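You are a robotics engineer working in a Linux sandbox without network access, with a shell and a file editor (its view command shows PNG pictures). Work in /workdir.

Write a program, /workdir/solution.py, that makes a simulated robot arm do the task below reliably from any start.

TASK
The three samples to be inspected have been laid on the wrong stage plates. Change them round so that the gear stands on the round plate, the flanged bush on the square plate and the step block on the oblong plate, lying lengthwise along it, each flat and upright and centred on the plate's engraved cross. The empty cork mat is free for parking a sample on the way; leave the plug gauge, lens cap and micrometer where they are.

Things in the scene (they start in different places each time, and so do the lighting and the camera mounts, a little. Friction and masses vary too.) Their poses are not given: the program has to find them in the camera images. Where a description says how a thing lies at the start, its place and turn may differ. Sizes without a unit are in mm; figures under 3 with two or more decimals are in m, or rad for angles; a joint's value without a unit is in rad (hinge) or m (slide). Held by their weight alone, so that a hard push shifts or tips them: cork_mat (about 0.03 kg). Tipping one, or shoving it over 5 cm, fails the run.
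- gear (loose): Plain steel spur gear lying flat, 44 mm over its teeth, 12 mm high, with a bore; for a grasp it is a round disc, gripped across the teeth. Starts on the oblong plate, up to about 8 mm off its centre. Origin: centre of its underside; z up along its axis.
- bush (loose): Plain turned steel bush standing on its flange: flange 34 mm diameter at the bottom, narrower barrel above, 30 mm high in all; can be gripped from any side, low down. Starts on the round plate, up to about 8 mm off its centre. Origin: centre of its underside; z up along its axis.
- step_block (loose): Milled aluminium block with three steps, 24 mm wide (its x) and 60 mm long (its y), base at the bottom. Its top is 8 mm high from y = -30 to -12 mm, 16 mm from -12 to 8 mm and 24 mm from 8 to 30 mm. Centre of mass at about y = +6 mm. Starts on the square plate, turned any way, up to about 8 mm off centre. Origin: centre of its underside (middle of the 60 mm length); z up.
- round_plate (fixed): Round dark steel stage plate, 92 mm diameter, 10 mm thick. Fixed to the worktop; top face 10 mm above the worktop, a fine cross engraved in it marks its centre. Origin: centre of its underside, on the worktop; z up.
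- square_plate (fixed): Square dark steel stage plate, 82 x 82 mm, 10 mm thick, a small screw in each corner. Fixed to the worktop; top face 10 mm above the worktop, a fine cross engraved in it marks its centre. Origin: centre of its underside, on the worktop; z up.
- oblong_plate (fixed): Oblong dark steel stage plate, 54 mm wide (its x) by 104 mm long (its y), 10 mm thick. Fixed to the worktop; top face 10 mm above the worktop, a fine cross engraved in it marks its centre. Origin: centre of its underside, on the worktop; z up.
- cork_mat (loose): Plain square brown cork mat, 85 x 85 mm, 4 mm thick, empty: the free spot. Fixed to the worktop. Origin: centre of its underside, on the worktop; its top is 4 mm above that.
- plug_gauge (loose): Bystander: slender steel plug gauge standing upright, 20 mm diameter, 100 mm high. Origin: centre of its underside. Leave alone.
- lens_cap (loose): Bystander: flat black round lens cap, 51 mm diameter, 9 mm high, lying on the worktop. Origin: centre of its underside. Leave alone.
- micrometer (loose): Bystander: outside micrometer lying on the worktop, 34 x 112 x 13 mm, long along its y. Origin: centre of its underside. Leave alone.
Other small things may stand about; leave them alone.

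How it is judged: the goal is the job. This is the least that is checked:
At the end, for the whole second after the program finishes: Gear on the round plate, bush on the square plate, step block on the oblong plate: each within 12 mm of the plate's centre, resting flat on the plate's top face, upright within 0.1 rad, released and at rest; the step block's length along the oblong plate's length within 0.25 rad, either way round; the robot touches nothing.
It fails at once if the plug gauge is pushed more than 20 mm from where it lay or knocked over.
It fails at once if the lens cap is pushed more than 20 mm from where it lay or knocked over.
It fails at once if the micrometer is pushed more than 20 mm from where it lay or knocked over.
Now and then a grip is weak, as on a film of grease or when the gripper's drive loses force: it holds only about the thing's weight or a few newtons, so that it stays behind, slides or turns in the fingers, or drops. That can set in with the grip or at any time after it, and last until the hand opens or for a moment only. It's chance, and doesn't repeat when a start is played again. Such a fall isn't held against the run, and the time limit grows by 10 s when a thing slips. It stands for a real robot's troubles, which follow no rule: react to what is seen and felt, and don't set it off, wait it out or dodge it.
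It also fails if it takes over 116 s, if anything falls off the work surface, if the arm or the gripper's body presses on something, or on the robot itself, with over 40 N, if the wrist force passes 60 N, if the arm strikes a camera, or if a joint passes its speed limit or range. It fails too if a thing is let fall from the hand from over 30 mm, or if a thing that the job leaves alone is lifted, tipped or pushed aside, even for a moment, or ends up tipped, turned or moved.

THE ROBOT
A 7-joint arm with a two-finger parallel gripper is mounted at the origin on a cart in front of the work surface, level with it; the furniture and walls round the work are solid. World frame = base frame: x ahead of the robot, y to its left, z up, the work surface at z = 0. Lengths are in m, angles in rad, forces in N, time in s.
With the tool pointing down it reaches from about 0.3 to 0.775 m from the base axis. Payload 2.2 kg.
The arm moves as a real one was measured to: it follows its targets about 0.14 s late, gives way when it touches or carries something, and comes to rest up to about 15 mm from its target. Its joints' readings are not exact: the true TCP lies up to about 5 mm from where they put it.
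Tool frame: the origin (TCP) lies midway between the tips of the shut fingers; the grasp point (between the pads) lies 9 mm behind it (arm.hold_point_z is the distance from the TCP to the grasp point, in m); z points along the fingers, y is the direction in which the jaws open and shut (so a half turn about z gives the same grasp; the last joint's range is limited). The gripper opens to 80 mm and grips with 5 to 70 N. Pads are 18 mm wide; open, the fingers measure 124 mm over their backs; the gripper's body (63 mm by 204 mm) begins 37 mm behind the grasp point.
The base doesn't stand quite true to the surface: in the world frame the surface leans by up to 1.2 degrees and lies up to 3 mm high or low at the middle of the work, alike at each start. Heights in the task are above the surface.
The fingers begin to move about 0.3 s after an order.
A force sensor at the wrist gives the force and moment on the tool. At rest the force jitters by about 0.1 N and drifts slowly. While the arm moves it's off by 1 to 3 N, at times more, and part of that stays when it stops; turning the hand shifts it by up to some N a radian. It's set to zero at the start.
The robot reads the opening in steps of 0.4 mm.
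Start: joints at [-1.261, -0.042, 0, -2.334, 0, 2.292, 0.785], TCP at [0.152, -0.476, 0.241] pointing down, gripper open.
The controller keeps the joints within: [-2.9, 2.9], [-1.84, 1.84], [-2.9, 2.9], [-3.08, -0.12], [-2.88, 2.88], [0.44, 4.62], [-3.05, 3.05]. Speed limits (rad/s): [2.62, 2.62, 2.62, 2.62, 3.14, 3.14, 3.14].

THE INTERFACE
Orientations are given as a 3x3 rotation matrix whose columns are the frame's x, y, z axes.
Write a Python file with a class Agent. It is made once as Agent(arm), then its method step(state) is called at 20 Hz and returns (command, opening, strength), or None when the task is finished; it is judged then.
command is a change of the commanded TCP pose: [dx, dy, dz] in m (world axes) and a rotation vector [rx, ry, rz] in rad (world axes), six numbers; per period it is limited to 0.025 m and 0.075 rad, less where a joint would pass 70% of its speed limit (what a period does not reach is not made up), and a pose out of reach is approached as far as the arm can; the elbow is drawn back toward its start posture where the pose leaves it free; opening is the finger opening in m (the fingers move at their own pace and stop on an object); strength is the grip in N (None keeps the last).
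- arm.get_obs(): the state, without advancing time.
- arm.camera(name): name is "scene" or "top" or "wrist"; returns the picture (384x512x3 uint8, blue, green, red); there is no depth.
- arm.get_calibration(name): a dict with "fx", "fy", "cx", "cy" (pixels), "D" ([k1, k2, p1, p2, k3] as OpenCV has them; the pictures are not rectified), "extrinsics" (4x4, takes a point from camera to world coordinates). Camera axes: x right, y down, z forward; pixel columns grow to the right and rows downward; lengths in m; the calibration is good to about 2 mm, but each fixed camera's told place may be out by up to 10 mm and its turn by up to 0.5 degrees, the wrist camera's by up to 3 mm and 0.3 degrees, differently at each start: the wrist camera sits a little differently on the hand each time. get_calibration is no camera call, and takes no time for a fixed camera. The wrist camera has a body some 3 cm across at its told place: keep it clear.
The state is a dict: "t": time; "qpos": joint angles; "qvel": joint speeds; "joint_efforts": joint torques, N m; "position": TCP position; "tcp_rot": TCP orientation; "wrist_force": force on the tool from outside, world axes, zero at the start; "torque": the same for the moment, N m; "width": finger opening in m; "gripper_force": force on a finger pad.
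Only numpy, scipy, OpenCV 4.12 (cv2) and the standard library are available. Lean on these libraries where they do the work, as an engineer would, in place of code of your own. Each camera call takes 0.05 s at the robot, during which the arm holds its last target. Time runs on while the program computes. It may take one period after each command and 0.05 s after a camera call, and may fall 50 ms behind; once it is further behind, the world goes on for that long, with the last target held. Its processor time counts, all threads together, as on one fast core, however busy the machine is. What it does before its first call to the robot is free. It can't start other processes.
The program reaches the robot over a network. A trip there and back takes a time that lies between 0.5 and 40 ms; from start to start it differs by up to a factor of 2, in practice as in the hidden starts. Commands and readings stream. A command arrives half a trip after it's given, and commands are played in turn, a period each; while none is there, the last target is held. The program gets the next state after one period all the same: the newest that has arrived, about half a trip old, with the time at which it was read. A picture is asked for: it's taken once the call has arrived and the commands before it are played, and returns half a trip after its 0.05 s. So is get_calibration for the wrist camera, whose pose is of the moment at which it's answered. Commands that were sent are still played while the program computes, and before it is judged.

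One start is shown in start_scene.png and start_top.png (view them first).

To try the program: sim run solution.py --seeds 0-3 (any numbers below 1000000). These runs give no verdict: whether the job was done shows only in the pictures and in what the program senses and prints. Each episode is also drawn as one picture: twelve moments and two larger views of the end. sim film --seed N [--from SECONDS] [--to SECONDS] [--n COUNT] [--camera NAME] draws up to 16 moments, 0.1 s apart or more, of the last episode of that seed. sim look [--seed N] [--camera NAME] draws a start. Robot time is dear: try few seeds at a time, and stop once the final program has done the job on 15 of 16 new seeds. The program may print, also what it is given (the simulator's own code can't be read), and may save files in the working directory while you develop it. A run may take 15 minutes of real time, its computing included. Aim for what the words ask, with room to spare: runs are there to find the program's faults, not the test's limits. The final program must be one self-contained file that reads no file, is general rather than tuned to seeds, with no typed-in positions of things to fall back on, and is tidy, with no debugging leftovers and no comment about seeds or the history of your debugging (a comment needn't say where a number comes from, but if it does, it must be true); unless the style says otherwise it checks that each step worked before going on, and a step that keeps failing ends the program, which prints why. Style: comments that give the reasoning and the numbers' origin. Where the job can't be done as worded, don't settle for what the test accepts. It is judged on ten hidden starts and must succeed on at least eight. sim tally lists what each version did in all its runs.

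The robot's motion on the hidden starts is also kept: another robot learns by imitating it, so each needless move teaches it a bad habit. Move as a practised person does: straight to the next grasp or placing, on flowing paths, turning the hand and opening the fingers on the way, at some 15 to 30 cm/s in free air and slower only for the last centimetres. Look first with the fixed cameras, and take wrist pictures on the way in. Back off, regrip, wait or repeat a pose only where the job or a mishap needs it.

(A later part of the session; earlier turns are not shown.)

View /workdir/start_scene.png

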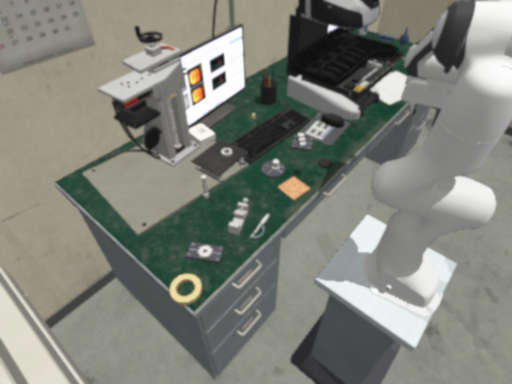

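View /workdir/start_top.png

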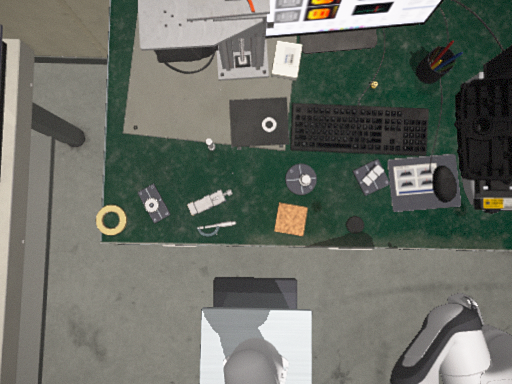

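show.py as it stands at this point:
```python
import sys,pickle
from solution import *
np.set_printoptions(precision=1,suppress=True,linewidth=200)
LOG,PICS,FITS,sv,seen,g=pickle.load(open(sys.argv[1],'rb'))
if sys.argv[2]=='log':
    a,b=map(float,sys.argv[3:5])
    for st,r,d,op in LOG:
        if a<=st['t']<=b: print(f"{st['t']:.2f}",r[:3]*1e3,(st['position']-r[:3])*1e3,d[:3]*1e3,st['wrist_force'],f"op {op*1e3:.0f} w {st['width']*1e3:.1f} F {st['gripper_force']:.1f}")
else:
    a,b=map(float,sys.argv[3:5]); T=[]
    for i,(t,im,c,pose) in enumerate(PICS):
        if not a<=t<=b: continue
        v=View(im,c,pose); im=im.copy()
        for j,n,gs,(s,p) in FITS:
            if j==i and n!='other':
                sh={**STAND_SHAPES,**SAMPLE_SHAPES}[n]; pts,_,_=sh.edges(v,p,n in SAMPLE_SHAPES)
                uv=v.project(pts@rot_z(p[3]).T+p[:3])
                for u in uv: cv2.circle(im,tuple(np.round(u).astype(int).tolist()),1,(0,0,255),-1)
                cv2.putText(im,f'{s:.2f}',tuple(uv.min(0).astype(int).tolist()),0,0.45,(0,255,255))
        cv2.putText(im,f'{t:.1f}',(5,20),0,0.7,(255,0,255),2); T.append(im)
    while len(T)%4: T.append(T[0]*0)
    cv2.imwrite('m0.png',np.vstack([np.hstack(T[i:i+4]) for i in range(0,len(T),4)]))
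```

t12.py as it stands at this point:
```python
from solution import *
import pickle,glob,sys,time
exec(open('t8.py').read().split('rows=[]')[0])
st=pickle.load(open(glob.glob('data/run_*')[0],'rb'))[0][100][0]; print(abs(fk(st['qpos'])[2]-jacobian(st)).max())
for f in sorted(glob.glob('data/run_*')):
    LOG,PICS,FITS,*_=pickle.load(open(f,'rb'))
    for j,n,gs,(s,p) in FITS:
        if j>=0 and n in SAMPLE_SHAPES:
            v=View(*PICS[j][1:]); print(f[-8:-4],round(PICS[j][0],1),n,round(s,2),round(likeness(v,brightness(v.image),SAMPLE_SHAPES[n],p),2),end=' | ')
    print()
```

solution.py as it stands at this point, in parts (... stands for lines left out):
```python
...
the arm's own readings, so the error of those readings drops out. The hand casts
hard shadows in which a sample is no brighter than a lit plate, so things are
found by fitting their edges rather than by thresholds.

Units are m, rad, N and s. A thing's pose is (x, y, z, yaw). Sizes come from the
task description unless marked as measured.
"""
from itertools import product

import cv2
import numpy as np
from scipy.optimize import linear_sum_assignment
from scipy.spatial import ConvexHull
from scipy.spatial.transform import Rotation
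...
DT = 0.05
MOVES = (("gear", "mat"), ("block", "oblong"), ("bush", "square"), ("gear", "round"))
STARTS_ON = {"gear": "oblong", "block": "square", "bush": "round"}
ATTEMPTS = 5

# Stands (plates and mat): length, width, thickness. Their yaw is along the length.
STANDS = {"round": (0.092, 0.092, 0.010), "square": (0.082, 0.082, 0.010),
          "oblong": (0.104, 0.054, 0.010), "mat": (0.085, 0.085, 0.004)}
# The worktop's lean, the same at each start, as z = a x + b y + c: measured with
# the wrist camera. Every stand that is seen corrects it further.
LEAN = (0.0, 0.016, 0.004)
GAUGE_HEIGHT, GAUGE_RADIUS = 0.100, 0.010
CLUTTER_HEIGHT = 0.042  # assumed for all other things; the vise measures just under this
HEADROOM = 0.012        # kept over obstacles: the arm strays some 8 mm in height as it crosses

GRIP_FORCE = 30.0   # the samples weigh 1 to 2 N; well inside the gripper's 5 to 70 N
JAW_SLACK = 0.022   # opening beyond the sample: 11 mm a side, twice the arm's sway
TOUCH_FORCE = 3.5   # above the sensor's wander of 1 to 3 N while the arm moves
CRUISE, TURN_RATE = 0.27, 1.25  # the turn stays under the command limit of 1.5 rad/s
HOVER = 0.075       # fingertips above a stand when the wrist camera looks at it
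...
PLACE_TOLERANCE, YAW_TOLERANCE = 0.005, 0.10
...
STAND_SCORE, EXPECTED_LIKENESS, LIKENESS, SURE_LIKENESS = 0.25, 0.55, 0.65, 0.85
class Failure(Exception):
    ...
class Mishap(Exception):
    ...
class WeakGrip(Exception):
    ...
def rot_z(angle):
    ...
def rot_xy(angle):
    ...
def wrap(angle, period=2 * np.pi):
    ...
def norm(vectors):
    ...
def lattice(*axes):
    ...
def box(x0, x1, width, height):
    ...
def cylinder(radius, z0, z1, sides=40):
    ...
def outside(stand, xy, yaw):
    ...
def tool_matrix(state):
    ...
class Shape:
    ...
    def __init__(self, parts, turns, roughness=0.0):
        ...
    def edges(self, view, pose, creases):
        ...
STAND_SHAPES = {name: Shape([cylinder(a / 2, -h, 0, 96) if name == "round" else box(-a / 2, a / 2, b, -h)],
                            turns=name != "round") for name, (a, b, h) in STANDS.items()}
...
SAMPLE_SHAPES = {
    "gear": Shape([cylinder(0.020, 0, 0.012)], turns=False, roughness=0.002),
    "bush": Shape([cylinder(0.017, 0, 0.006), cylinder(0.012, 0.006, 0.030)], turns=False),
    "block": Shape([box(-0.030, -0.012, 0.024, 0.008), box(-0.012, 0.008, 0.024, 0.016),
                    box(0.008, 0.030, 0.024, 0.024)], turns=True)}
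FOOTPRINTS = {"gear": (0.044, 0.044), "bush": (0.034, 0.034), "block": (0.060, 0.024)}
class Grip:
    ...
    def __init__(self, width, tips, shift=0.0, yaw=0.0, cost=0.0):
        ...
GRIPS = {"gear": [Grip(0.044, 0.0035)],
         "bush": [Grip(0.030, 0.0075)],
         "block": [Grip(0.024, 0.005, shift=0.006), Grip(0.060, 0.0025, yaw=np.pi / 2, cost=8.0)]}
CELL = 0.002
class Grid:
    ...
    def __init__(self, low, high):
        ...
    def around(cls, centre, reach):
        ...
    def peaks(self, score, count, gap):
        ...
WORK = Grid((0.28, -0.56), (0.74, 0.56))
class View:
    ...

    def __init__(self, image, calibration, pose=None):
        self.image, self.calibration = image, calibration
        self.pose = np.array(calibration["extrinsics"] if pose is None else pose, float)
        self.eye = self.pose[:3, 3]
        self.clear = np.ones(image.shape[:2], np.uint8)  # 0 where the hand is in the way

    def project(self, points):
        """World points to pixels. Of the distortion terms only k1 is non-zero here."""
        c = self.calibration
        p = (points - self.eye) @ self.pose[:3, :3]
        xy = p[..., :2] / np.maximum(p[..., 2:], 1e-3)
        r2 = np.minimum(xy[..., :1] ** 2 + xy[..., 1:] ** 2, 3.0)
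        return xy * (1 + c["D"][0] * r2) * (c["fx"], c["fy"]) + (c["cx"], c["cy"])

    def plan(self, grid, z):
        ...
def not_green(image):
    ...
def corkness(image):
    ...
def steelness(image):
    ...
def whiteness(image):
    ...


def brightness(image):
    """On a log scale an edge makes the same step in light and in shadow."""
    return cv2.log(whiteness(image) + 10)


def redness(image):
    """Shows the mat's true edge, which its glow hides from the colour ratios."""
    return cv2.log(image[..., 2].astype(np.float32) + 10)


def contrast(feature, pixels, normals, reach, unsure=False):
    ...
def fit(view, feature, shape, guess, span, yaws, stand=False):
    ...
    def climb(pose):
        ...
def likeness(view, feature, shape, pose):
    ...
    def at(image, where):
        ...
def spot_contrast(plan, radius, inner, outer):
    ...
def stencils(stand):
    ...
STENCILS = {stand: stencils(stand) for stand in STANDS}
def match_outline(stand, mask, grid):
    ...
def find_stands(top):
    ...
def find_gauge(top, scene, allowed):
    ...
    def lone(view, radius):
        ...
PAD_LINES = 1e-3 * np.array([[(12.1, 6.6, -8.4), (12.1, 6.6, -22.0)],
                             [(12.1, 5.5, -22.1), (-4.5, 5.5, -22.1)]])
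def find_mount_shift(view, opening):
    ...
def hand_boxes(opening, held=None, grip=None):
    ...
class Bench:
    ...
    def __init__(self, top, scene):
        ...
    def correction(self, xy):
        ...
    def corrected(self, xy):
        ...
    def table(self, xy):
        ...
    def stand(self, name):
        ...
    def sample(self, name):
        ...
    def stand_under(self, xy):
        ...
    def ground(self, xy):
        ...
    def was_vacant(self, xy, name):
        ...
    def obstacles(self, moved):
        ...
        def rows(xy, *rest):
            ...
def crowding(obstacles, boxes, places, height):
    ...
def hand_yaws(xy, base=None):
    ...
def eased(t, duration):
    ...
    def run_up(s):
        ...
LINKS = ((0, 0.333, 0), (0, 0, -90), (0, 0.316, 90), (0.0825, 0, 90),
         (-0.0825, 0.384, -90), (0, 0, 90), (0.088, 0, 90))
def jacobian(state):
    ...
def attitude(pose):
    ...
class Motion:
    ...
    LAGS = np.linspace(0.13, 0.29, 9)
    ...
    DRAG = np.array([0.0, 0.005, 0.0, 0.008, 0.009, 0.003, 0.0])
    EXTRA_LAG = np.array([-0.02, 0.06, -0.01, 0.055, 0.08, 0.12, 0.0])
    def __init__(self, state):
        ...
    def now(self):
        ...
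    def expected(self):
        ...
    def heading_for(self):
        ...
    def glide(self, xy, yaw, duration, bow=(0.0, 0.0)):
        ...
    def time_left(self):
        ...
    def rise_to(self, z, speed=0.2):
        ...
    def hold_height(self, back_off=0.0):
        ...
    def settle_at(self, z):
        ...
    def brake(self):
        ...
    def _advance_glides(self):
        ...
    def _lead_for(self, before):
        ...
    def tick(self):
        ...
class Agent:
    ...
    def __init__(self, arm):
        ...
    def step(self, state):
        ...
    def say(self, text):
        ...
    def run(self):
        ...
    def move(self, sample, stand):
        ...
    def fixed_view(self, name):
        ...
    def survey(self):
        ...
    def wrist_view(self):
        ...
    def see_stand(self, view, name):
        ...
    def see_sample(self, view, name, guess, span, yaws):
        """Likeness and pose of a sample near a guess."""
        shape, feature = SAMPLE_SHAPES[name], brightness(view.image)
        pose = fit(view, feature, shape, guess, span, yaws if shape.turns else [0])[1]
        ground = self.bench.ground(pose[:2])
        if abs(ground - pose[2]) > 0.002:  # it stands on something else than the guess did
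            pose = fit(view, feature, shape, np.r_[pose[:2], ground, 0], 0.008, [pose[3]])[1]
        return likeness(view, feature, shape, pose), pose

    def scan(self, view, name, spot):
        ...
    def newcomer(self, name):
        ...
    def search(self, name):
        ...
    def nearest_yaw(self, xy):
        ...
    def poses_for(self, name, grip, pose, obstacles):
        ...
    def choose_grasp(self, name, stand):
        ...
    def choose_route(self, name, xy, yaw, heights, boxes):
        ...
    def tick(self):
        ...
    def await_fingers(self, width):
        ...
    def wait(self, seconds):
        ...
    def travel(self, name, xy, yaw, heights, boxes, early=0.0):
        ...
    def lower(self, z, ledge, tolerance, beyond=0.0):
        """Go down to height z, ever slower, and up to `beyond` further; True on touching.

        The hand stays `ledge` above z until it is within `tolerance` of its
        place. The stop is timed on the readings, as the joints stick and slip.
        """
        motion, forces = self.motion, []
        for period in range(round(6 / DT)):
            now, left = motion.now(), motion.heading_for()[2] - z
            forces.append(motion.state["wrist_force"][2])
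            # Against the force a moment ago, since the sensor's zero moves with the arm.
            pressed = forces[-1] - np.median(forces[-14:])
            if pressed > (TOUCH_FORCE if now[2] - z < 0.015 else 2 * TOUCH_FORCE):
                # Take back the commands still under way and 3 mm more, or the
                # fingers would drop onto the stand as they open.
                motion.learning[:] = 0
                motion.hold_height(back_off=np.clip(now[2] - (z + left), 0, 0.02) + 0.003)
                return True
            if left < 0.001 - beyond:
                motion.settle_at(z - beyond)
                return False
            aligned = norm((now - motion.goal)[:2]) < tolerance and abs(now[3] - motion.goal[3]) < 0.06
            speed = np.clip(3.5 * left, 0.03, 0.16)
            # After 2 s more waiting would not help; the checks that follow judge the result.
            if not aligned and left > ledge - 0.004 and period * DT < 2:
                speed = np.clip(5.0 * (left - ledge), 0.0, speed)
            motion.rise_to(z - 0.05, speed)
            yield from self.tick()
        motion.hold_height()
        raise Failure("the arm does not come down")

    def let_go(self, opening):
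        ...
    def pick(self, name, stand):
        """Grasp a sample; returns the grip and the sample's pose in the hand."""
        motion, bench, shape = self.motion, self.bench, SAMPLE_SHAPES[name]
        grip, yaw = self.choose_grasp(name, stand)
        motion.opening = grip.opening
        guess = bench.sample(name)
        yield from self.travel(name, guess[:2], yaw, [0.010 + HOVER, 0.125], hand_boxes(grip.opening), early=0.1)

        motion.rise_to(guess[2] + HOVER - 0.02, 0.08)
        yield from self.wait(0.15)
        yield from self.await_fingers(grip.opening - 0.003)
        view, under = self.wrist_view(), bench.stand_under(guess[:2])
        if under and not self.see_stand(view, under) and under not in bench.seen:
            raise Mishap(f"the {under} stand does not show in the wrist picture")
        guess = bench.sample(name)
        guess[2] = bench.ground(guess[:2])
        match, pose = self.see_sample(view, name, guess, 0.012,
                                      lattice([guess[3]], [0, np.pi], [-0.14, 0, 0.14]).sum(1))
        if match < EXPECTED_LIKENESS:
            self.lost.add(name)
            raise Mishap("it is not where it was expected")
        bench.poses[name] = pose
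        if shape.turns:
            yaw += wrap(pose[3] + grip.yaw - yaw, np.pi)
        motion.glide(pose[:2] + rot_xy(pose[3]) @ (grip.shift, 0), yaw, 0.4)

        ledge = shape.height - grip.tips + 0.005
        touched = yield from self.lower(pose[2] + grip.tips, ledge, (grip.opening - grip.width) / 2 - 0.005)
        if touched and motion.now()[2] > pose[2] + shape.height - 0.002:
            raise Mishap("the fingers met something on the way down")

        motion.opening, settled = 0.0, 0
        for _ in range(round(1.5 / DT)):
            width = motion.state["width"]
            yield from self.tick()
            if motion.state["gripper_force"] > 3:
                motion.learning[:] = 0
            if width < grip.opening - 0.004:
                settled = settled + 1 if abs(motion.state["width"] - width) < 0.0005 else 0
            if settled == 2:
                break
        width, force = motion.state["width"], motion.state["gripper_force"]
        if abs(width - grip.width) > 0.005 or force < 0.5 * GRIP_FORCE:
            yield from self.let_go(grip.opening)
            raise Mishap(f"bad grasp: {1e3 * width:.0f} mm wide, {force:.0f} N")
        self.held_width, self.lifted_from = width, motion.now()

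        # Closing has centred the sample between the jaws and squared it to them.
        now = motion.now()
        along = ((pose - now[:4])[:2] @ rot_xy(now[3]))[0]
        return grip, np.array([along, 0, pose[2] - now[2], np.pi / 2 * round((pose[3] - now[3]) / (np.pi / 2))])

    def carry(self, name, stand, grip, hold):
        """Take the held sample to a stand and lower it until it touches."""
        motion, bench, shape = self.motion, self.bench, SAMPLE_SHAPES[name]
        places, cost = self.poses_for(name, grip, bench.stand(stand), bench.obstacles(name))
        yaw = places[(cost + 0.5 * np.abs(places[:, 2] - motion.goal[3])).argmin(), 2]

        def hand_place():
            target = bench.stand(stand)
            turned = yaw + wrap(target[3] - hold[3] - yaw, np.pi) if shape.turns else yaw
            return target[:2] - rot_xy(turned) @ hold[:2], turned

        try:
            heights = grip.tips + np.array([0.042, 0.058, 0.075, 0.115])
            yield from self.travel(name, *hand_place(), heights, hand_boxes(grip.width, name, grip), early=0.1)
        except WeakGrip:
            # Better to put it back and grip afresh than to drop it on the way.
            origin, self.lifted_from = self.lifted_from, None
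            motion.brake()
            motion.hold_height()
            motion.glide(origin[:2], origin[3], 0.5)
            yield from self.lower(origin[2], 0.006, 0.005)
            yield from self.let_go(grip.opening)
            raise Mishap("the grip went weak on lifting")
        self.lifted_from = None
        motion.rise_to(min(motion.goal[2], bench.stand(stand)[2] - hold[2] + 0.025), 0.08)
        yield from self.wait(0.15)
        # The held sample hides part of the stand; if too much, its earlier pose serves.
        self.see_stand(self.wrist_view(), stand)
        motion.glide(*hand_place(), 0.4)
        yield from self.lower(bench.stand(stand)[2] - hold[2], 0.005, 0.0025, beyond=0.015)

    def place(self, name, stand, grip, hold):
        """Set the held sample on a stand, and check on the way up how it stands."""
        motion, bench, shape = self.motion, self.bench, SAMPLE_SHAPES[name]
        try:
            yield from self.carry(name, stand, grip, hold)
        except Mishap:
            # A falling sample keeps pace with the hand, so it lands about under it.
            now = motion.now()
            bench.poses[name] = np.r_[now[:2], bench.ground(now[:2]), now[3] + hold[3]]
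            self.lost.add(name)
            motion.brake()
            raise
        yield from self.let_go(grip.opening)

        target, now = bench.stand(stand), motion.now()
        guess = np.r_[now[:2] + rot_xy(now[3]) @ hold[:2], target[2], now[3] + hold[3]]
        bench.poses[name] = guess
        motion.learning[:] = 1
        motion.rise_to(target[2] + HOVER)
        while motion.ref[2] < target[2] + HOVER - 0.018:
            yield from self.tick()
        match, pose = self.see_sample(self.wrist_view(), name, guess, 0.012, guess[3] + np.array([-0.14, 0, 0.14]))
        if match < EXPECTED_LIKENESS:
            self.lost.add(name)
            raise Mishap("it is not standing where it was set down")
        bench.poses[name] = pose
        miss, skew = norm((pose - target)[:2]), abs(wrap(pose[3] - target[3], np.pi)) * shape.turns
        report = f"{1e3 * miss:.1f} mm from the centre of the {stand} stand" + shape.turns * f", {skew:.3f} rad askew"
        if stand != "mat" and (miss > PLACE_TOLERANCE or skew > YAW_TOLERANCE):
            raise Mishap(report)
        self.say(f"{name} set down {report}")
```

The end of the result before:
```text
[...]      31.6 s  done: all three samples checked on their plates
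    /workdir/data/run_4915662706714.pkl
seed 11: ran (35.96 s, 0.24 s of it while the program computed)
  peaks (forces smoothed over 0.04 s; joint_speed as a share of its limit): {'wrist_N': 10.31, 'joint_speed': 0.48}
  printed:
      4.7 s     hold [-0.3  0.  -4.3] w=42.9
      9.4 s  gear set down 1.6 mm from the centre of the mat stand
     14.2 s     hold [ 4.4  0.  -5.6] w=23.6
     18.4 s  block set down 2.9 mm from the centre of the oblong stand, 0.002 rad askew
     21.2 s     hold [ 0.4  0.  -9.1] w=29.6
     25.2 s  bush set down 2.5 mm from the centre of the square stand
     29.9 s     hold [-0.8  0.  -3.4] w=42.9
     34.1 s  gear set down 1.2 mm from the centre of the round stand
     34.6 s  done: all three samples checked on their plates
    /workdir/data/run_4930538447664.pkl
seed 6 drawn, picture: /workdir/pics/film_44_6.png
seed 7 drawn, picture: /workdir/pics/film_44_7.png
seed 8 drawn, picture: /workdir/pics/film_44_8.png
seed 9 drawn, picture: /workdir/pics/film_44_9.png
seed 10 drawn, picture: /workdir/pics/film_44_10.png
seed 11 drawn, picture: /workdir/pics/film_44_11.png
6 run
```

```bash
cd /workdir; sed -n '/^seed 8: /,/pkl/p' r.log; python3 show.py data/run_4877672186361.pkl pic 0 40; python3 show.py data/run_4877672186361.pkl log 22.9 24.8; cat > t14.py <<'E'
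import pickle,glob,numpy as np
R=[]
for f in glob.glob('data/run_*')+glob.glob('old/run_*'):
    LOG,PICS,FITS,sv,seen,_=pickle.load(open(f,'rb'))
    R+=[np.r_[p[:2],1,p[2]-(0.004 if k=='mat' else 0.01)] for k,p in seen.items()]
    F=[(l[0]['t'],l[0]['gripper_force']) for a,l in zip(LOG,LOG[1:]) if l[3]==0 and a[0]['gripper_force']>25 and l[0]['gripper_force']<25]
    print(f,F)
R=np.array(R);x=np.linalg.lstsq(R[:,:3],R[:,3],rcond=None)[0];print(x,(R[:,:3]@x-R[:,3]).std(),abs(R[:,:3]@x-R[:,3]).max())
E
python3 t14.py
```

View /workdir/m0.png

```text
seed 8: ran (35.6 s, 0.25 s of it while the program computed)
  peaks (forces smoothed over 0.04 s; joint_speed as a share of its limit): {'wrist_N': 9.4, 'joint_speed': 0.42}
  printed:
      0.0 s     route [ 0.526 -0.348] yaw -1.50 h 0.085 bow [-0.  0.]
            fit oblong 0.54 d=[  4.4  -1.1  -0.6 -48.8] z 8.0
            see gear 0.96 d=[-0.4  3.6  0. ]
      3.6 s     lowered touch=False dz=7.8 err=[ 0.1 -0.9  3.5 -4.3 -6.4]
      4.3 s     hold [-1.   0.  -4.1] w=42.9
      4.3 s     route [0.575 0.293] yaw -0.30 h 0.079 bow [-0.04  0.  ]
            fit mat 0.49 d=[-0.1  4.8  1.2 20. ] z 13.3
      9.1 s     lowered touch=True dz=-0.4 err=[ 0.3 -0.8 -0.2 -2.8 -2.7]
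            see gear 0.58 d=[ 1.  -1.2  0. ]
     10.1 s  gear set down 3.4 mm from the centre of the mat stand
     10.1 s     route [ 0.404 -0.167] yaw 0.86 h 0.085 bow [ 0. -0.]
            fit square 0.58 d=[ 0.   1.2 -0.6 15. ] z 10.4
            see block 0.94 d=[-0.2  1.6  0. ]
     13.5 s     lowered touch=False dz=5.8 err=[-0.1  0.2  6.4  3.2  8. ]
     14.3 s     hold [-6.8  0.  -6.8] w=23.6
     14.3 s     route [ 0.522 -0.336] yaw 2.26 h 0.047 bow [0. 0.]
            fit oblong 0.35 d=[0.6 0.  0.  5. ] z 8.0
     17.2 s     lowered touch=True dz=0.0 err=[ 0.8 -1.3  6.3  7.   5.6]
            see block 0.96 d=[ 0.4 -0.6  0. ]
     18.2 s  block set down 3.8 mm from the centre of the oblong stand, 0.008 rad askew
     18.2 s     route [ 0.528 -0.065] yaw 2.40 h 0.085 bow [-0.  0.]
            fit round 0.61 d=[ 0.7  0.  -1.2  0. ] z 11.0
            see bush 0.93 d=[-1.2  0.4  0. ]
     20.6 s     lowered touch=False dz=6.5 err=[-0.9  0.6 -0.3 -6.   2. ]
     21.3 s     hold [ 1.   0.  -9.6] w=29.9
     21.3 s     route [ 0.401 -0.164] yaw 2.70 h 0.050 bow [ 0. -0.]
            fit square 0.42 d=[0.8 0.2 0.  0. ] z 10.4
     23.9 s     lowered touch=True dz=-1.5 err=[ 1.5  0.4 -2.   6.5 -3.3]
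            see bush 0.99 d=[ 1.4 -1.4  0. ]
     24.8 s  bush set down 4.5 mm from the centre of the square stand
     24.8 s     route [0.578 0.297] yaw 2.85 h 0.085 bow [-0.  0.]
            fit mat 0.62 d=[ -0.2  -0.1   0.6 -10. ] z 13.9
            see gear 1.00 d=[-1.2  0.2  0. ]
     28.3 s     lowered touch=False dz=7.8 err=[ 0.8 -0.5  1.6  5.8  9.5]
     29.1 s     hold [ 0.5  0.  -4. ] w=42.9
     29.1 s     route [ 0.524 -0.067] yaw 2.85 h 0.079 bow [ 0. -0.]
            fit round 0.46 d=[0.2 1.7 0.6 0. ] z 11.6
     32.8 s     lowered touch=True dz=1.6 err=[ 1.4  0.  -2.1  3.9 -1.4]
            see gear 0.90 d=[1.6 0.4 0. ]
     33.8 s  gear set down 4.1 mm from the centre of the round stand
     34.3 s  done: all three samples checked on their plates
    /workdir/data/run_4877672186361.pkl
22.93 [ 402.1 -163.3   26.1] [ 0.4  1.1 21.3] [-0.8 -2.7 -5.2] [ 1.   4.2 -0.2] op 0 w 29.9 F 29.2
22.98 [ 402.2 -163.3   24.1] [ 1.   1.6 21. ] [-0.5 -2.5 -4.1] [ 1.2  4.2 -0.8] op 0 w 29.9 F 29.2
23.02 [ 402.2 -163.3   23. ] [ 1.   2.4 19. ] [-0.4 -2.1 -3.1] [ 1.4  4.4 -1.9] op 0 w 29.9 F 29.2
23.07 [ 402.2 -163.3   22.4] [ 0.5  3.1 16.2] [-0.4 -1.7 -2.2] [ 0.6  4.  -0.4] op 0 w 29.9 F 29.2
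23.12 [ 402.2 -163.3   22.2] [-0.1  3.9 12.9] [-0.5 -1.1 -1.5] [ 0.7  4.2 -0.4] op 0 w 29.9 F 29.2
23.18 [ 402.2 -163.3   22.2] [-0.7  4.3  9.5] [-0.7 -0.6 -1. ] [ 0.1  3.7 -1.1] op 0 w 29.9 F 29.2
23.23 [ 402.2 -163.3   22.2] [-1.2  4.5  6.6] [-0.9 -0.  -0.6] [ 0.6  3.8 -1.2] op 0 w 29.9 F 29.2
23.27 [ 402.2 -163.3   22.2] [-1.6  4.3  4.3] [-1.1  0.5 -0.4] [ 0.7  4.4 -1.1] op 0 w 29.9 F 29.2
23.32 [ 402.2 -163.3   22.2] [-1.6  3.8  2.7] [-1.3  0.8 -0.3] [ 0.3  3.4 -1.9] op 0 w 29.9 F 29.2
23.38 [ 402.2 -163.3   22.2] [-1.3  3.1  1.6] [-1.4  1.1 -0.2] [ 0.5  3.9 -1.3] op 0 w 29.9 F 29.2
23.43 [ 402.2 -163.3   22.2] [-1.   2.3  1.1] [-1.5  1.2 -0.1] [ 0.5  4.  -0.9] op 0 w 29.9 F 29.2
23.48 [ 402.2 -163.3   20.7] [-0.5  1.7  2.4] [-1.5  1.4 -0. ] [ 0.8  4.1 -0.7] op 0 w 29.9 F 29.2
23.52 [ 402.2 -163.3   19.2] [-0.1  1.1  3.9] [-1.4  1.4  0.1] [ 1.   3.5 -1.3] op 0 w 29.9 F 29.2
23.57 [ 402.2 -163.3   17.7] [0.2 0.7 5.5] [-1.3  1.4  0.2] [ 0.8  3.7 -0.4] op 0 w 29.9 F 29.2
23.62 [ 402.2 -163.3   16.2] [0.7 0.5 7. ] [-1.2  1.5  0.3] [ 0.5  3.7 -0.8] op 0 w 29.9 F 29.2
23.68 [ 402.2 -163.3   14.7] [1.  0.3 8.2] [-1.1  1.5  0.6] [ 0.8  3.7 -0.4] op 0 w 29.9 F 29.2
23.73 [ 402.2 -163.3   13.2] [1.2 0.3 8.9] [-0.9  1.5  0.8] [ 0.6  4.  -0.6] op 0 w 29.9 F 29.2
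23.77 [ 402.2 -163.3   11.7] [1.1 0.4 9.1] [-0.8  1.6  1.1] [ 1.3  4.  -0.4] op 0 w 29.9 F 29.2
23.82 [ 402.2 -163.3   10.2] [0.9 0.6 9.1] [-0.7  1.7  1.3] [ 1.5  3.6 -0.8] op 0 w 29.9 F 29.2
23.88 [ 402.2 -163.3   19.7] [ 1.5  0.4 -1.2] [-0.7  1.7  1.3] [0.3 3.4 5.8] op 52 w 29.9 F 29.8
23.93 [ 402.2 -163.3   19.7] [ 2.2  0.  -1.2] [-0.7  1.7  1.3] [-0.1  4.2  6.4] op 52 w 29.9 F 29.8
23.98 [ 402.2 -163.3   19.7] [ 2.6 -0.2 -1.1] [-0.7  1.7  1.3] [0.2 3.9 3.1] op 52 w 29.9 F 29.5
24.02 [ 402.2 -163.3   19.7] [ 2.8 -0.3 -1. ] [-0.7  1.7  1.3] [0.7 3.5 0.5] op 52 w 29.9 F 29.3
24.07 [ 402.2 -163.3   19.7] [ 2.8 -0.3 -1. ] [-0.7  1.7  1.3] [0.8 3.6 0.5] op 52 w 29.9 F 29.3
24.12 [ 402.2 -163.3   19.7] [ 2.8 -0.3 -1. ] [-0.7  1.7  1.3] [0.8 3.8 0.7] op 52 w 29.9 F 29.3
24.18 [ 402.2 -163.3   19.7] [ 2.8 -0.3 -1. ] [-0.7  1.7  1.3] [0.8 3.7 0.7] op 52 w 29.9 F 29.3
24.23 [ 402.2 -163.3   19.7] [ 2.8 -0.4 -1. ] [-0.7  1.7  1.3] [0.9 3.8 0.5] op 52 w 30.3 F 17.9
24.27 [ 402.2 -163.3   19.7] [ 2.8 -0.4 -1. ] [-0.7  1.7  1.3] [ 0.9  3.7 -0. ] op 52 w 32.7 F 0.0
24.32 [ 402.2 -163.3   21.5] [ 2.7 -0.5 -2.8] [-0.2  1.6  1.1] [0.7 3.7 0.2] op 52 w 37.0 F 0.0
24.38 [ 402.2 -163.3   25. ] [ 2.7 -0.6 -6.3] [0.3 1.5 0.9] [ 0.7  3.8 -0.1] op 52 w 41.8 F 0.0
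24.43 [ 402.2 -163.3   30.2] [  2.6  -0.7 -11.5] [0.6 1.4 0.8] [ 0.7  3.9 -0.2] op 52 w 46.5 F 0.0
24.48 [ 402.2 -163.3   37.2] [  2.4  -0.8 -18.6] [0.8 1.3 0.6] [1.3 3.7 0.6] op 52 w 50.0 F 0.0
24.52 [ 402.2 -163.3   46. ] [  1.3  -0.6 -27.6] [0.9 1.2 0.2] [ 1.4  3.8 -0. ] op 52 w 51.2 F 0.0
24.57 [ 402.2 -163.3   54.3] [ -0.5  -0.3 -35.6] [ 0.6  1.2 -0.5] [ 0.7  4.1 -1.7] op 52 w 51.6 F 0.0
24.62 [ 402.2 -163.3   61.7] [ -2.2  -0.1 -41.2] [ 0.1  1.3 -1.5] [ 0.9  4.9 -1.7] op 52 w 52.0 F 0.0
24.68 [ 402.2 -163.3   68.1] [ -3.3  -0.2 -43.8] [-0.5  1.2 -2.9] [ 0.7  4.  -1.9] op 52 w 52.0 F 0.0
24.73 [ 402.2 -163.3   74.9] [ -3.3  -0.8 -44.3] [-0.4  0.6 -4. ] [ 0.5  3.8 -2.3] op 66 w 52.0 F 0.0
data/run_4873223689159.pkl [(11.6333, 13.348210528492928)]
data/run_4930538447664.pkl [(17.025, 13.060114458203316)]
data/run_4915662706714.pkl []
data/run_4877672186361.pkl []
data/run_4874329978081.pkl []
data/run_4874331780622.pkl []
old/run_4741938191077.pkl []
old/run_4446418834335.pkl [(11.0333, 11.571229258552194)]
old/run_4739995278707.pkl []
old/run_4469583869884.pkl [(13.2333, 14.448078470304608)]
old/run_4747085887259.pkl []
old/run_4738817116784.pkl []
old/run_4445209442590.pkl []
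[0.00681598 0.01688069 0.00027269] 0.0005338487771726943 0.0018041859679033528
```

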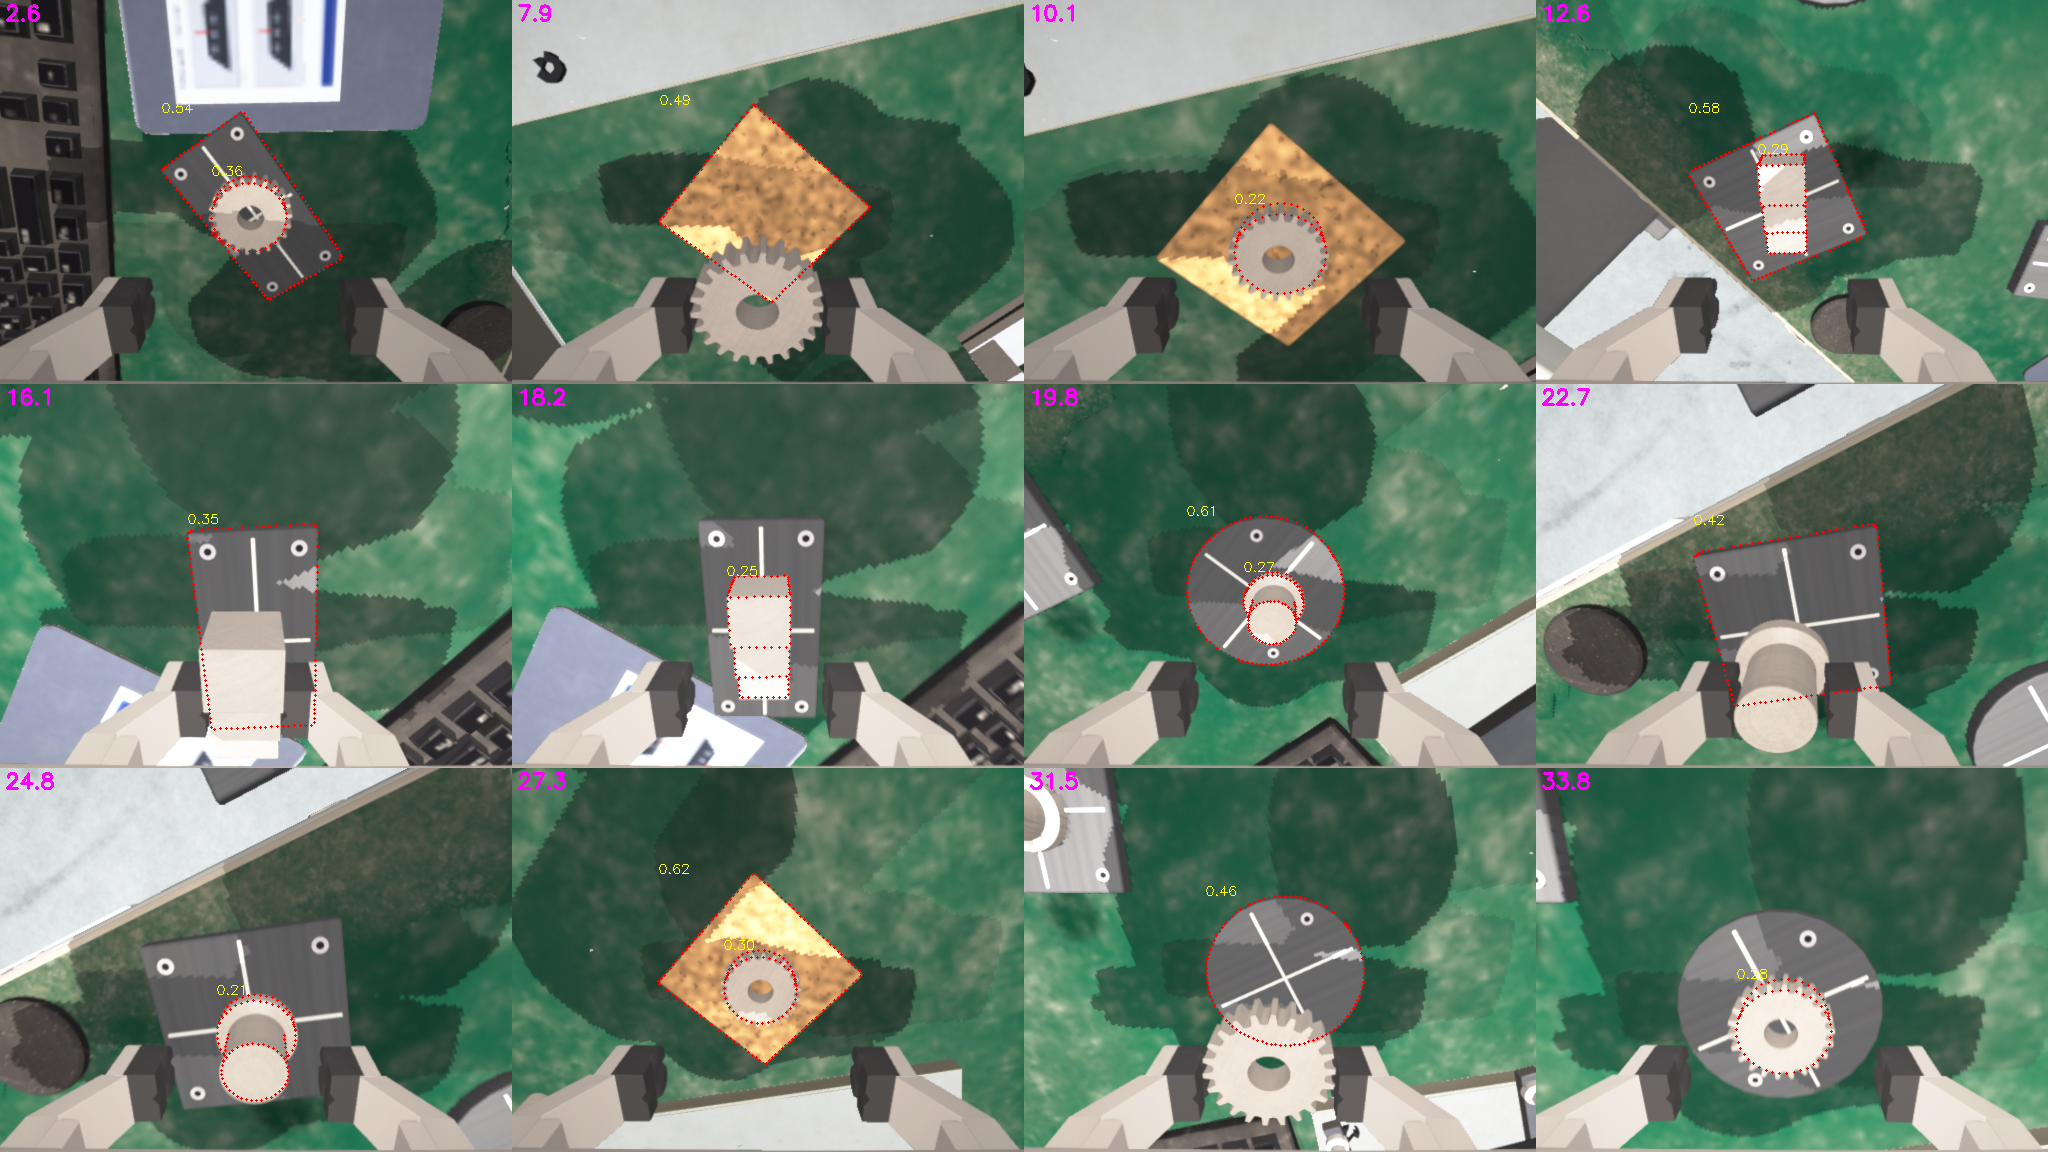

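```bash
cd /workdir; cat > ed4.py <<'E'
exec(open('edlib.py').read())
rep("LEAN = (0.0, 0.016, 0.004)","LEAN = (0.0068, 0.0169, 0.0003)")
rep('''def redness(image):''','''def sheen(image):
    """Brightness with cork marked down, as lit cork would outshine a shaded sample."""
    return brightness(image) - 0.7 * corkness(image)


def redness(image):''')
rep("shape, feature = SAMPLE_SHAPES[name], brightness(view.image)","shape, feature = SAMPLE_SHAPES[name], view.sheen")
rep('''    def project(self, points):''','''    @cached_property
    def sheen(self):
        return sheen(self.image)

    def project(self, points):''')
rep("from itertools import product","from functools import cached_property\nfrom itertools import product")
rep('''        match, pose = self.see_sample(self.wrist_view(), name, guess, 0.012, guess[3] + np.array([-0.14, 0, 0.14]))
''','''        # Stand and sample come from one picture, so the camera's pose does not enter the miss.
        view = self.wrist_view()
        self.see_stand(view, stand)
        target = bench.stand(stand)
        match, pose = self.see_sample(view, name, np.r_[guess[:2], target[2], guess[3]], 0.012,
                                      guess[3] + np.array([-0.14, 0, 0.14]))
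''')
rep('''                motion.learning[:] = 0
                motion.hold_height(back_off''','''                motion.learning[2:] = 0
                motion.hold_height(back_off''')
rep("np.clip(5.0 * (left - ledge), 0.0, speed)","np.clip(5.0 * (left - ledge), 0.004, speed)")
rep("0.005, 0.0025, beyond=0.015","0.005, 0.0035, beyond=0.015")
save()
E
python3 ed4.py
cat > drop_tail.py <<'E'

import random
_B=Agent
class Agent(_B):
    """Test only: opens the fingers once for each sample somewhere along the carry."""
    dropped=(); drop=0; cur=None
    def carry(s,name,stand,grip,hold):
        if name not in s.dropped and name in WHICH:
            s.cur=(name,s.motion.now()[:2],norm(s.bench.stand(stand)[:2]-s.motion.now()[:2])*random.uniform(0.0,0.75))
        yield from super().carry(name,stand,grip,hold)
    def step(s,st):
        r=super().step(st)
        if r is None: return r
        if s.cur and s.held_width and norm(st['position'][:2]-s.cur[1])>s.cur[2]:
            s.dropped+=(s.cur[0],); s.cur=None; s.drop=3; s.w=s.held_width; s.say('TEST DROP at %s'%st['position'].round(3))
        if s.drop: s.drop-=1; return r[0],s.w+0.006,r[2]
        return r
WHICH=('gear','block','bush')
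E
mv data/run_* old/; cat solution.py dbg_tail.py drop_tail.py > drop.py; sim run drop.py --seeds 12-13 > r.log; grep -vE "fit |lowered" r.log
```

```text
seed 12: ran (81.31 s, 2.14 s of it while the program computed)
  peaks (forces smoothed over 0.04 s; joint_speed as a share of its limit): {'wrist_N': 11.72, 'joint_speed': 0.49}
  printed:
      0.0 s     route [0.566 0.297] yaw -1.20 h 0.085 bow [-0.  0.]
            see gear 0.96 d=[-2.  1.  0.]
      6.0 s     hold [ 0.1  0.  -3.5] w=42.9
      6.0 s     route [ 0.457 -0.079] yaw -0.75 h 0.079 bow [-0.04  0.01]
      7.1 s  TEST DROP at [0.512 0.213 0.081]
      7.8 s  gear: it slipped out of the fingers
      7.8 s     route [0.459 0.051] yaw -0.80 h 0.095 bow [-0.  0.]
            see gear 0.62 d=[18.9 25.7  0. ]
            see gear 1.00 d=[-33.2   3.4   0. ]
      9.0 s     route [0.386 0.094] yaw -0.60 h 0.085 bow [-0. -0.]
            see gear 1.00 d=[ 0.6 -1.6  0. ]
     11.4 s     hold [-1.  0. -6.] w=42.9
     11.4 s     route [ 0.458 -0.08 ] yaw -0.60 h 0.062 bow [0. 0.]
            see gear 1.00 d=[0. 0. 0.]
     15.1 s  gear set down 2.0 mm from the centre of the mat stand
     15.1 s     route [0.561 0.026] yaw -1.46 h 0.085 bow [-0.  0.]
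            see block 0.93 d=[0.  0.6 0. ]
     18.1 s     hold [ -6.6   0.  -11.1] w=23.6
     18.1 s     route [0.571 0.297] yaw 0.82 h 0.120 bow [-0.  0.]
     19.6 s  TEST DROP at [0.557 0.091 0.128]
     20.3 s  block: it slipped out of the fingers
     20.3 s     route [0.567 0.192] yaw 0.36 h 0.125 bow [ 0. -0.]
            see block 0.54 d=[-11.1  -3.4   0. ]
            see block 0.48 d=[-16.7 -16.1   0. ]
            see block 0.24 d=[12.6 -3.4  0. ]
            see block 0.41 d=[12.2 22.9  0. ]
            see block 0.28 d=[ 5.4 -7.4  0. ]
            see block 0.47 d=[-15.2 -25.5   0. ]
            see block 0.25 d=[3.  7.9 0. ]
            see block 0.47 d=[-16.9  23.6   0. ]
            see block 0.38 d=[17.1 -8.1  0. ]
            see block 0.33 d=[  9.  -12.5   0. ]
            see block 0.51 d=[-16.   14.4   0. ]
            see block 0.46 d=[ -3.6 -22.    0. ]
            see block 0.24 d=[13.3 -5.5  0. ]
     21.5 s     route [ 0.152 -0.476] yaw -1.26 h 0.241 bow [ 0. -0.]
     26.1 s     route [0.563 0.132] yaw -1.26 h 0.125 bow [-0.  0.]
            see block 0.66 d=[-6.4 16.7  0. ]
            see block 0.66 d=[ -6.4 -23.6   0. ]
            see block 0.39 d=[ 5.5 11.4  0. ]
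            see block 0.52 d=[10.7  3.2  0. ]
            see block 0.25 d=[-19.1  19.1   0. ]
            see block 0.18 d=[  3.4 -16.1   0. ]
            see block 0.37 d=[-2.8 23.8  0. ]
            see block 0.24 d=[-18.6 -21.5   0. ]
            see block 0.33 d=[12.7 11.2  0. ]
            see block 0.27 d=[11.1 -6.9  0. ]
            see block 0.18 d=[18.   5.2  0. ]
            see block 0.52 d=[-29.1   3.2   0. ]
            see block 0.12 d=[8.8 0.2 0. ]
            see block 0.25 d=[-21.2  -0.2   0. ]
            see block 0.30 d=[-24.6  13.9   0. ]
     29.4 s     route [0.557 0.149] yaw 3.47 h 0.125 bow [-0. -0.]
            see block 0.76 d=[2.  0.2 0. ]
     36.3 s     hold [ 0.6  0.  -3.5] w=61.5
     36.3 s     route [0.567 0.292] yaw 2.39 h 0.118 bow [-0.  0.]
            see block 0.48 d=[13.  11.8  0. ]
     40.7 s  block: it is not standing where it was set down
     40.7 s     route [0.569 0.293] yaw 2.38 h 0.095 bow [-0.  0.]
            see block 0.70 d=[-12.4 -15.4   0. ]
            see block 0.32 d=[  0.2 -14.5  10.4]
            see block 0.44 d=[-24.5  11.1  10.9]
            see block 0.29 d=[ 4.9 -5.6  0. ]
            see block 0.47 d=[-29.   15.5   9.9]
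            see block 0.44 d=[15.5 11.  11.2]
            see block 0.41 d=[-19.6 -14.5   9.2]
            see block 0.14 d=[ 21.4 -13.    0. ]
            see block 0.16 d=[22.3 26.8  0. ]
            see block 0.10 d=[17.6 22.7  0. ]
            see block 0.00 d=[11.8 26.7  0. ]
            see block 0.29 d=[  1.5 -17.2   0. ]
            see block 0.12 d=[30.2 18.3  0. ]
     41.5 s     route [0.557 0.277] yaw 1.05 h 0.085 bow [ 0. -0.]
            see block 0.70 d=[ 5.4 11.2  0. ]
     45.5 s     hold [ 4.5  0.  -6.8] w=24.0
     45.5 s     route [0.564 0.29 ] yaw 0.82 h 0.047 bow [-0.  0.]
            see block 0.74 d=[4.4 4.  0. ]
     48.6 s  block: 8.1 mm from the centre of the oblong stand, 0.035 rad askew
     48.6 s     route [0.573 0.298] yaw 0.78 h 0.085 bow [-0.  0.]
            see block 0.74 d=[0.  0.4 0. ]
     51.1 s     hold [ 4.3  0.  -4.2] w=23.6
     51.1 s     route [0.563 0.29 ] yaw 0.82 h 0.047 bow [ 0. -0.]
            see block 0.70 d=[-0.2 -0.6  0. ]
     54.1 s  block set down 0.8 mm from the centre of the oblong stand, 0.003 rad askew
     54.1 s     route [ 0.538 -0.34 ] yaw 1.65 h 0.125 bow [ 0. -0.]
            see bush 0.92 d=[-1.4  2.4  0. ]
     59.2 s     hold [-0.3  0.  -9. ] w=29.9
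     59.2 s     route [0.559 0.03 ] yaw 1.50 h 0.050 bow [-0.  0.]
     60.0 s  TEST DROP at [ 0.542 -0.306  0.051]
     60.7 s  bush: it slipped out of the fingers
     60.7 s     route [ 0.55  -0.112] yaw 1.52 h 0.095 bow [ 0. -0.]
            see bush 1.00 d=[ -7.3 -18.    0. ]
     61.9 s     route [ 0.543 -0.17 ] yaw 0.15 h 0.085 bow [ 0. -0.]
            see bush 1.00 d=[ 0.  -0.4  0. ]
     65.2 s     hold [-0.7  0.  -7.4] w=30.7
     65.2 s     route [0.56 0.03] yaw 0.30 h 0.050 bow [-0.  0.]
     65.8 s  bush: it slipped out of the fingers
     65.8 s     route [ 0.55 -0.17] yaw 0.17 h 0.095 bow [0. 0.]
            see bush 1.00 d=[5.6 4.7 0. ]
     67.0 s     route [ 0.555 -0.165] yaw 0.00 h 0.085 bow [-0.  0.]
            see bush 1.00 d=[-0.4  0.2  0. ]
     69.5 s     hold [-0.5  0.  -7.4] w=30.7
     69.5 s     route [0.56 0.03] yaw 0.30 h 0.050 bow [-0.  0.]
            see bush 0.95 d=[-1.  -0.2  0. ]
     73.0 s  bush set down 1.2 mm from the centre of the square stand
     73.0 s     route [ 0.461 -0.081] yaw 0.00 h 0.085 bow [ 0. -0.]
            see gear 0.97 d=[1.2 1.2 0. ]
     75.7 s     hold [-0.5  0.  -5.5] w=42.9
     75.7 s     route [ 0.531 -0.345] yaw -1.35 h 0.046 bow [0. 0.]
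            see gear 0.96 d=[0.2 2.6 0. ]
     79.5 s  gear set down 2.7 mm from the centre of the round stand
     80.0 s  done: all three samples checked on their plates
    /workdir/data/run_5087760446448.pkl
seed 13: ran (38.2 s, 0.95 s of it while the program computed)
  peaks (forces smoothed over 0.04 s; joint_speed as a share of its limit): {'wrist_N': 10.44, 'joint_speed': 0.31}
  printed:
      0.0 s     route [0.492 0.025] yaw -1.20 h 0.085 bow [-0.  0.]
            see gear 0.96 d=[ 0.6 -1.6  0. ]
      4.9 s     hold [-0.7  0.  -4.4] w=42.9
      4.9 s     route [0.542 0.367] yaw -1.20 h 0.079 bow [-0.  0.]
      6.4 s  TEST DROP at [0.513 0.197 0.091]
      7.1 s  gear: it slipped out of the fingers
      7.1 s     route [0.539 0.362] yaw -1.20 h 0.095 bow [ 0. -0.]
            see gear 0.29 d=[27.2 23.4  0. ]
            see gear 0.10 d=[-26.2  -7.3   0. ]
            see gear 0.91 d=[ -2.4 -17.1   0. ]
      8.3 s     route [0.496 0.265] yaw -1.35 h 0.085 bow [ 0. -0.]
            see gear 0.97 d=[ 0.6 -0.6  0. ]
     10.9 s     hold [ 0.4  0.  -4.8] w=42.9
     10.9 s     route [0.541 0.368] yaw -1.20 h 0.046 bow [-0.  0.]
            see gear 0.94 d=[ 0.4 -1.4  0. ]
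     14.3 s  gear set down 3.4 mm from the centre of the mat stand
     14.3 s     route [ 0.508 -0.18 ] yaw -0.79 h 0.085 bow [ 0. -0.]
            see block 0.95 d=[-1.   1.2  0. ]
     18.8 s     hold [ 5.2  0.  -4.2] w=23.6
     18.8 s     route [0.485 0.013] yaw 0.40 h 0.047 bow [-0. -0.]
     19.8 s  TEST DROP at [ 0.494 -0.09   0.047]
     20.5 s  block: it slipped out of the fingers
     20.5 s     route [0.485 0.013] yaw 0.39 h 0.095 bow [0. 0.]
            see block 0.77 d=[  3.9 -10.5   0. ]
            see block 0.61 d=[ 22.3 -19.5   0. ]
            see block 0.66 d=[ 14.2 -12.6   0. ]
            see block 0.70 d=[ 15.8 -21.4   9.5]
            see block 0.74 d=[-9.7  0.4  0. ]
            see block 0.65 d=[-25.6 -12.4   0. ]
            see block 0.35 d=[ 26.3 -16.3   0. ]
            see block 0.73 d=[-23.3 -21.2   0. ]
            see block 0.66 d=[13.9 27.   0. ]
            see block 0.27 d=[-3.2 21.8  0. ]
            see block 0.18 d=[-7.1 16.7  0. ]
            see block 0.37 d=[22.1  6.2  0. ]
            see block 0.37 d=[17.8 21.   0. ]
            see block 0.03 d=[-9.2  7.3  0. ]
            see block 0.00 d=[-8.6 22.2  0. ]
     21.8 s     route [0.489 0.003] yaw 0.40 h 0.085 bow [0. 0.]
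            see block 0.71 d=[5.4 1.  0. ]
     25.8 s  block: bad grasp: 0 mm wide, 0 N
     25.8 s     route [0.494 0.004] yaw 0.37 h 0.085 bow [ 0. -0.]
            see block 0.67 d=[1. 0. 0.]
     29.3 s  block: bad grasp: 0 mm wide, 0 N
     29.3 s     route [0.495 0.004] yaw 0.36 h 0.085 bow [ 0. -0.]
            see block 0.67 d=[0.2 0.  0. ]
     32.8 s  block: bad grasp: 0 mm wide, 0 N
     32.8 s     route [0.495 0.004] yaw 0.36 h 0.085 bow [ 0. -0.]
            see block 0.69 d=[-0.4 -0.2  0. ]
     36.4 s  block: bad grasp: 0 mm wide, 0 N
     36.9 s  giving up: the block did not get onto the oblong stand in 5 attempts
    /workdir/data/run_5025125745278.pkl
seed 12 drawn, picture: /workdir/pics/film_46_12.png
seed 13 drawn, picture: /workdir/pics/film_46_13.png
2 run
```

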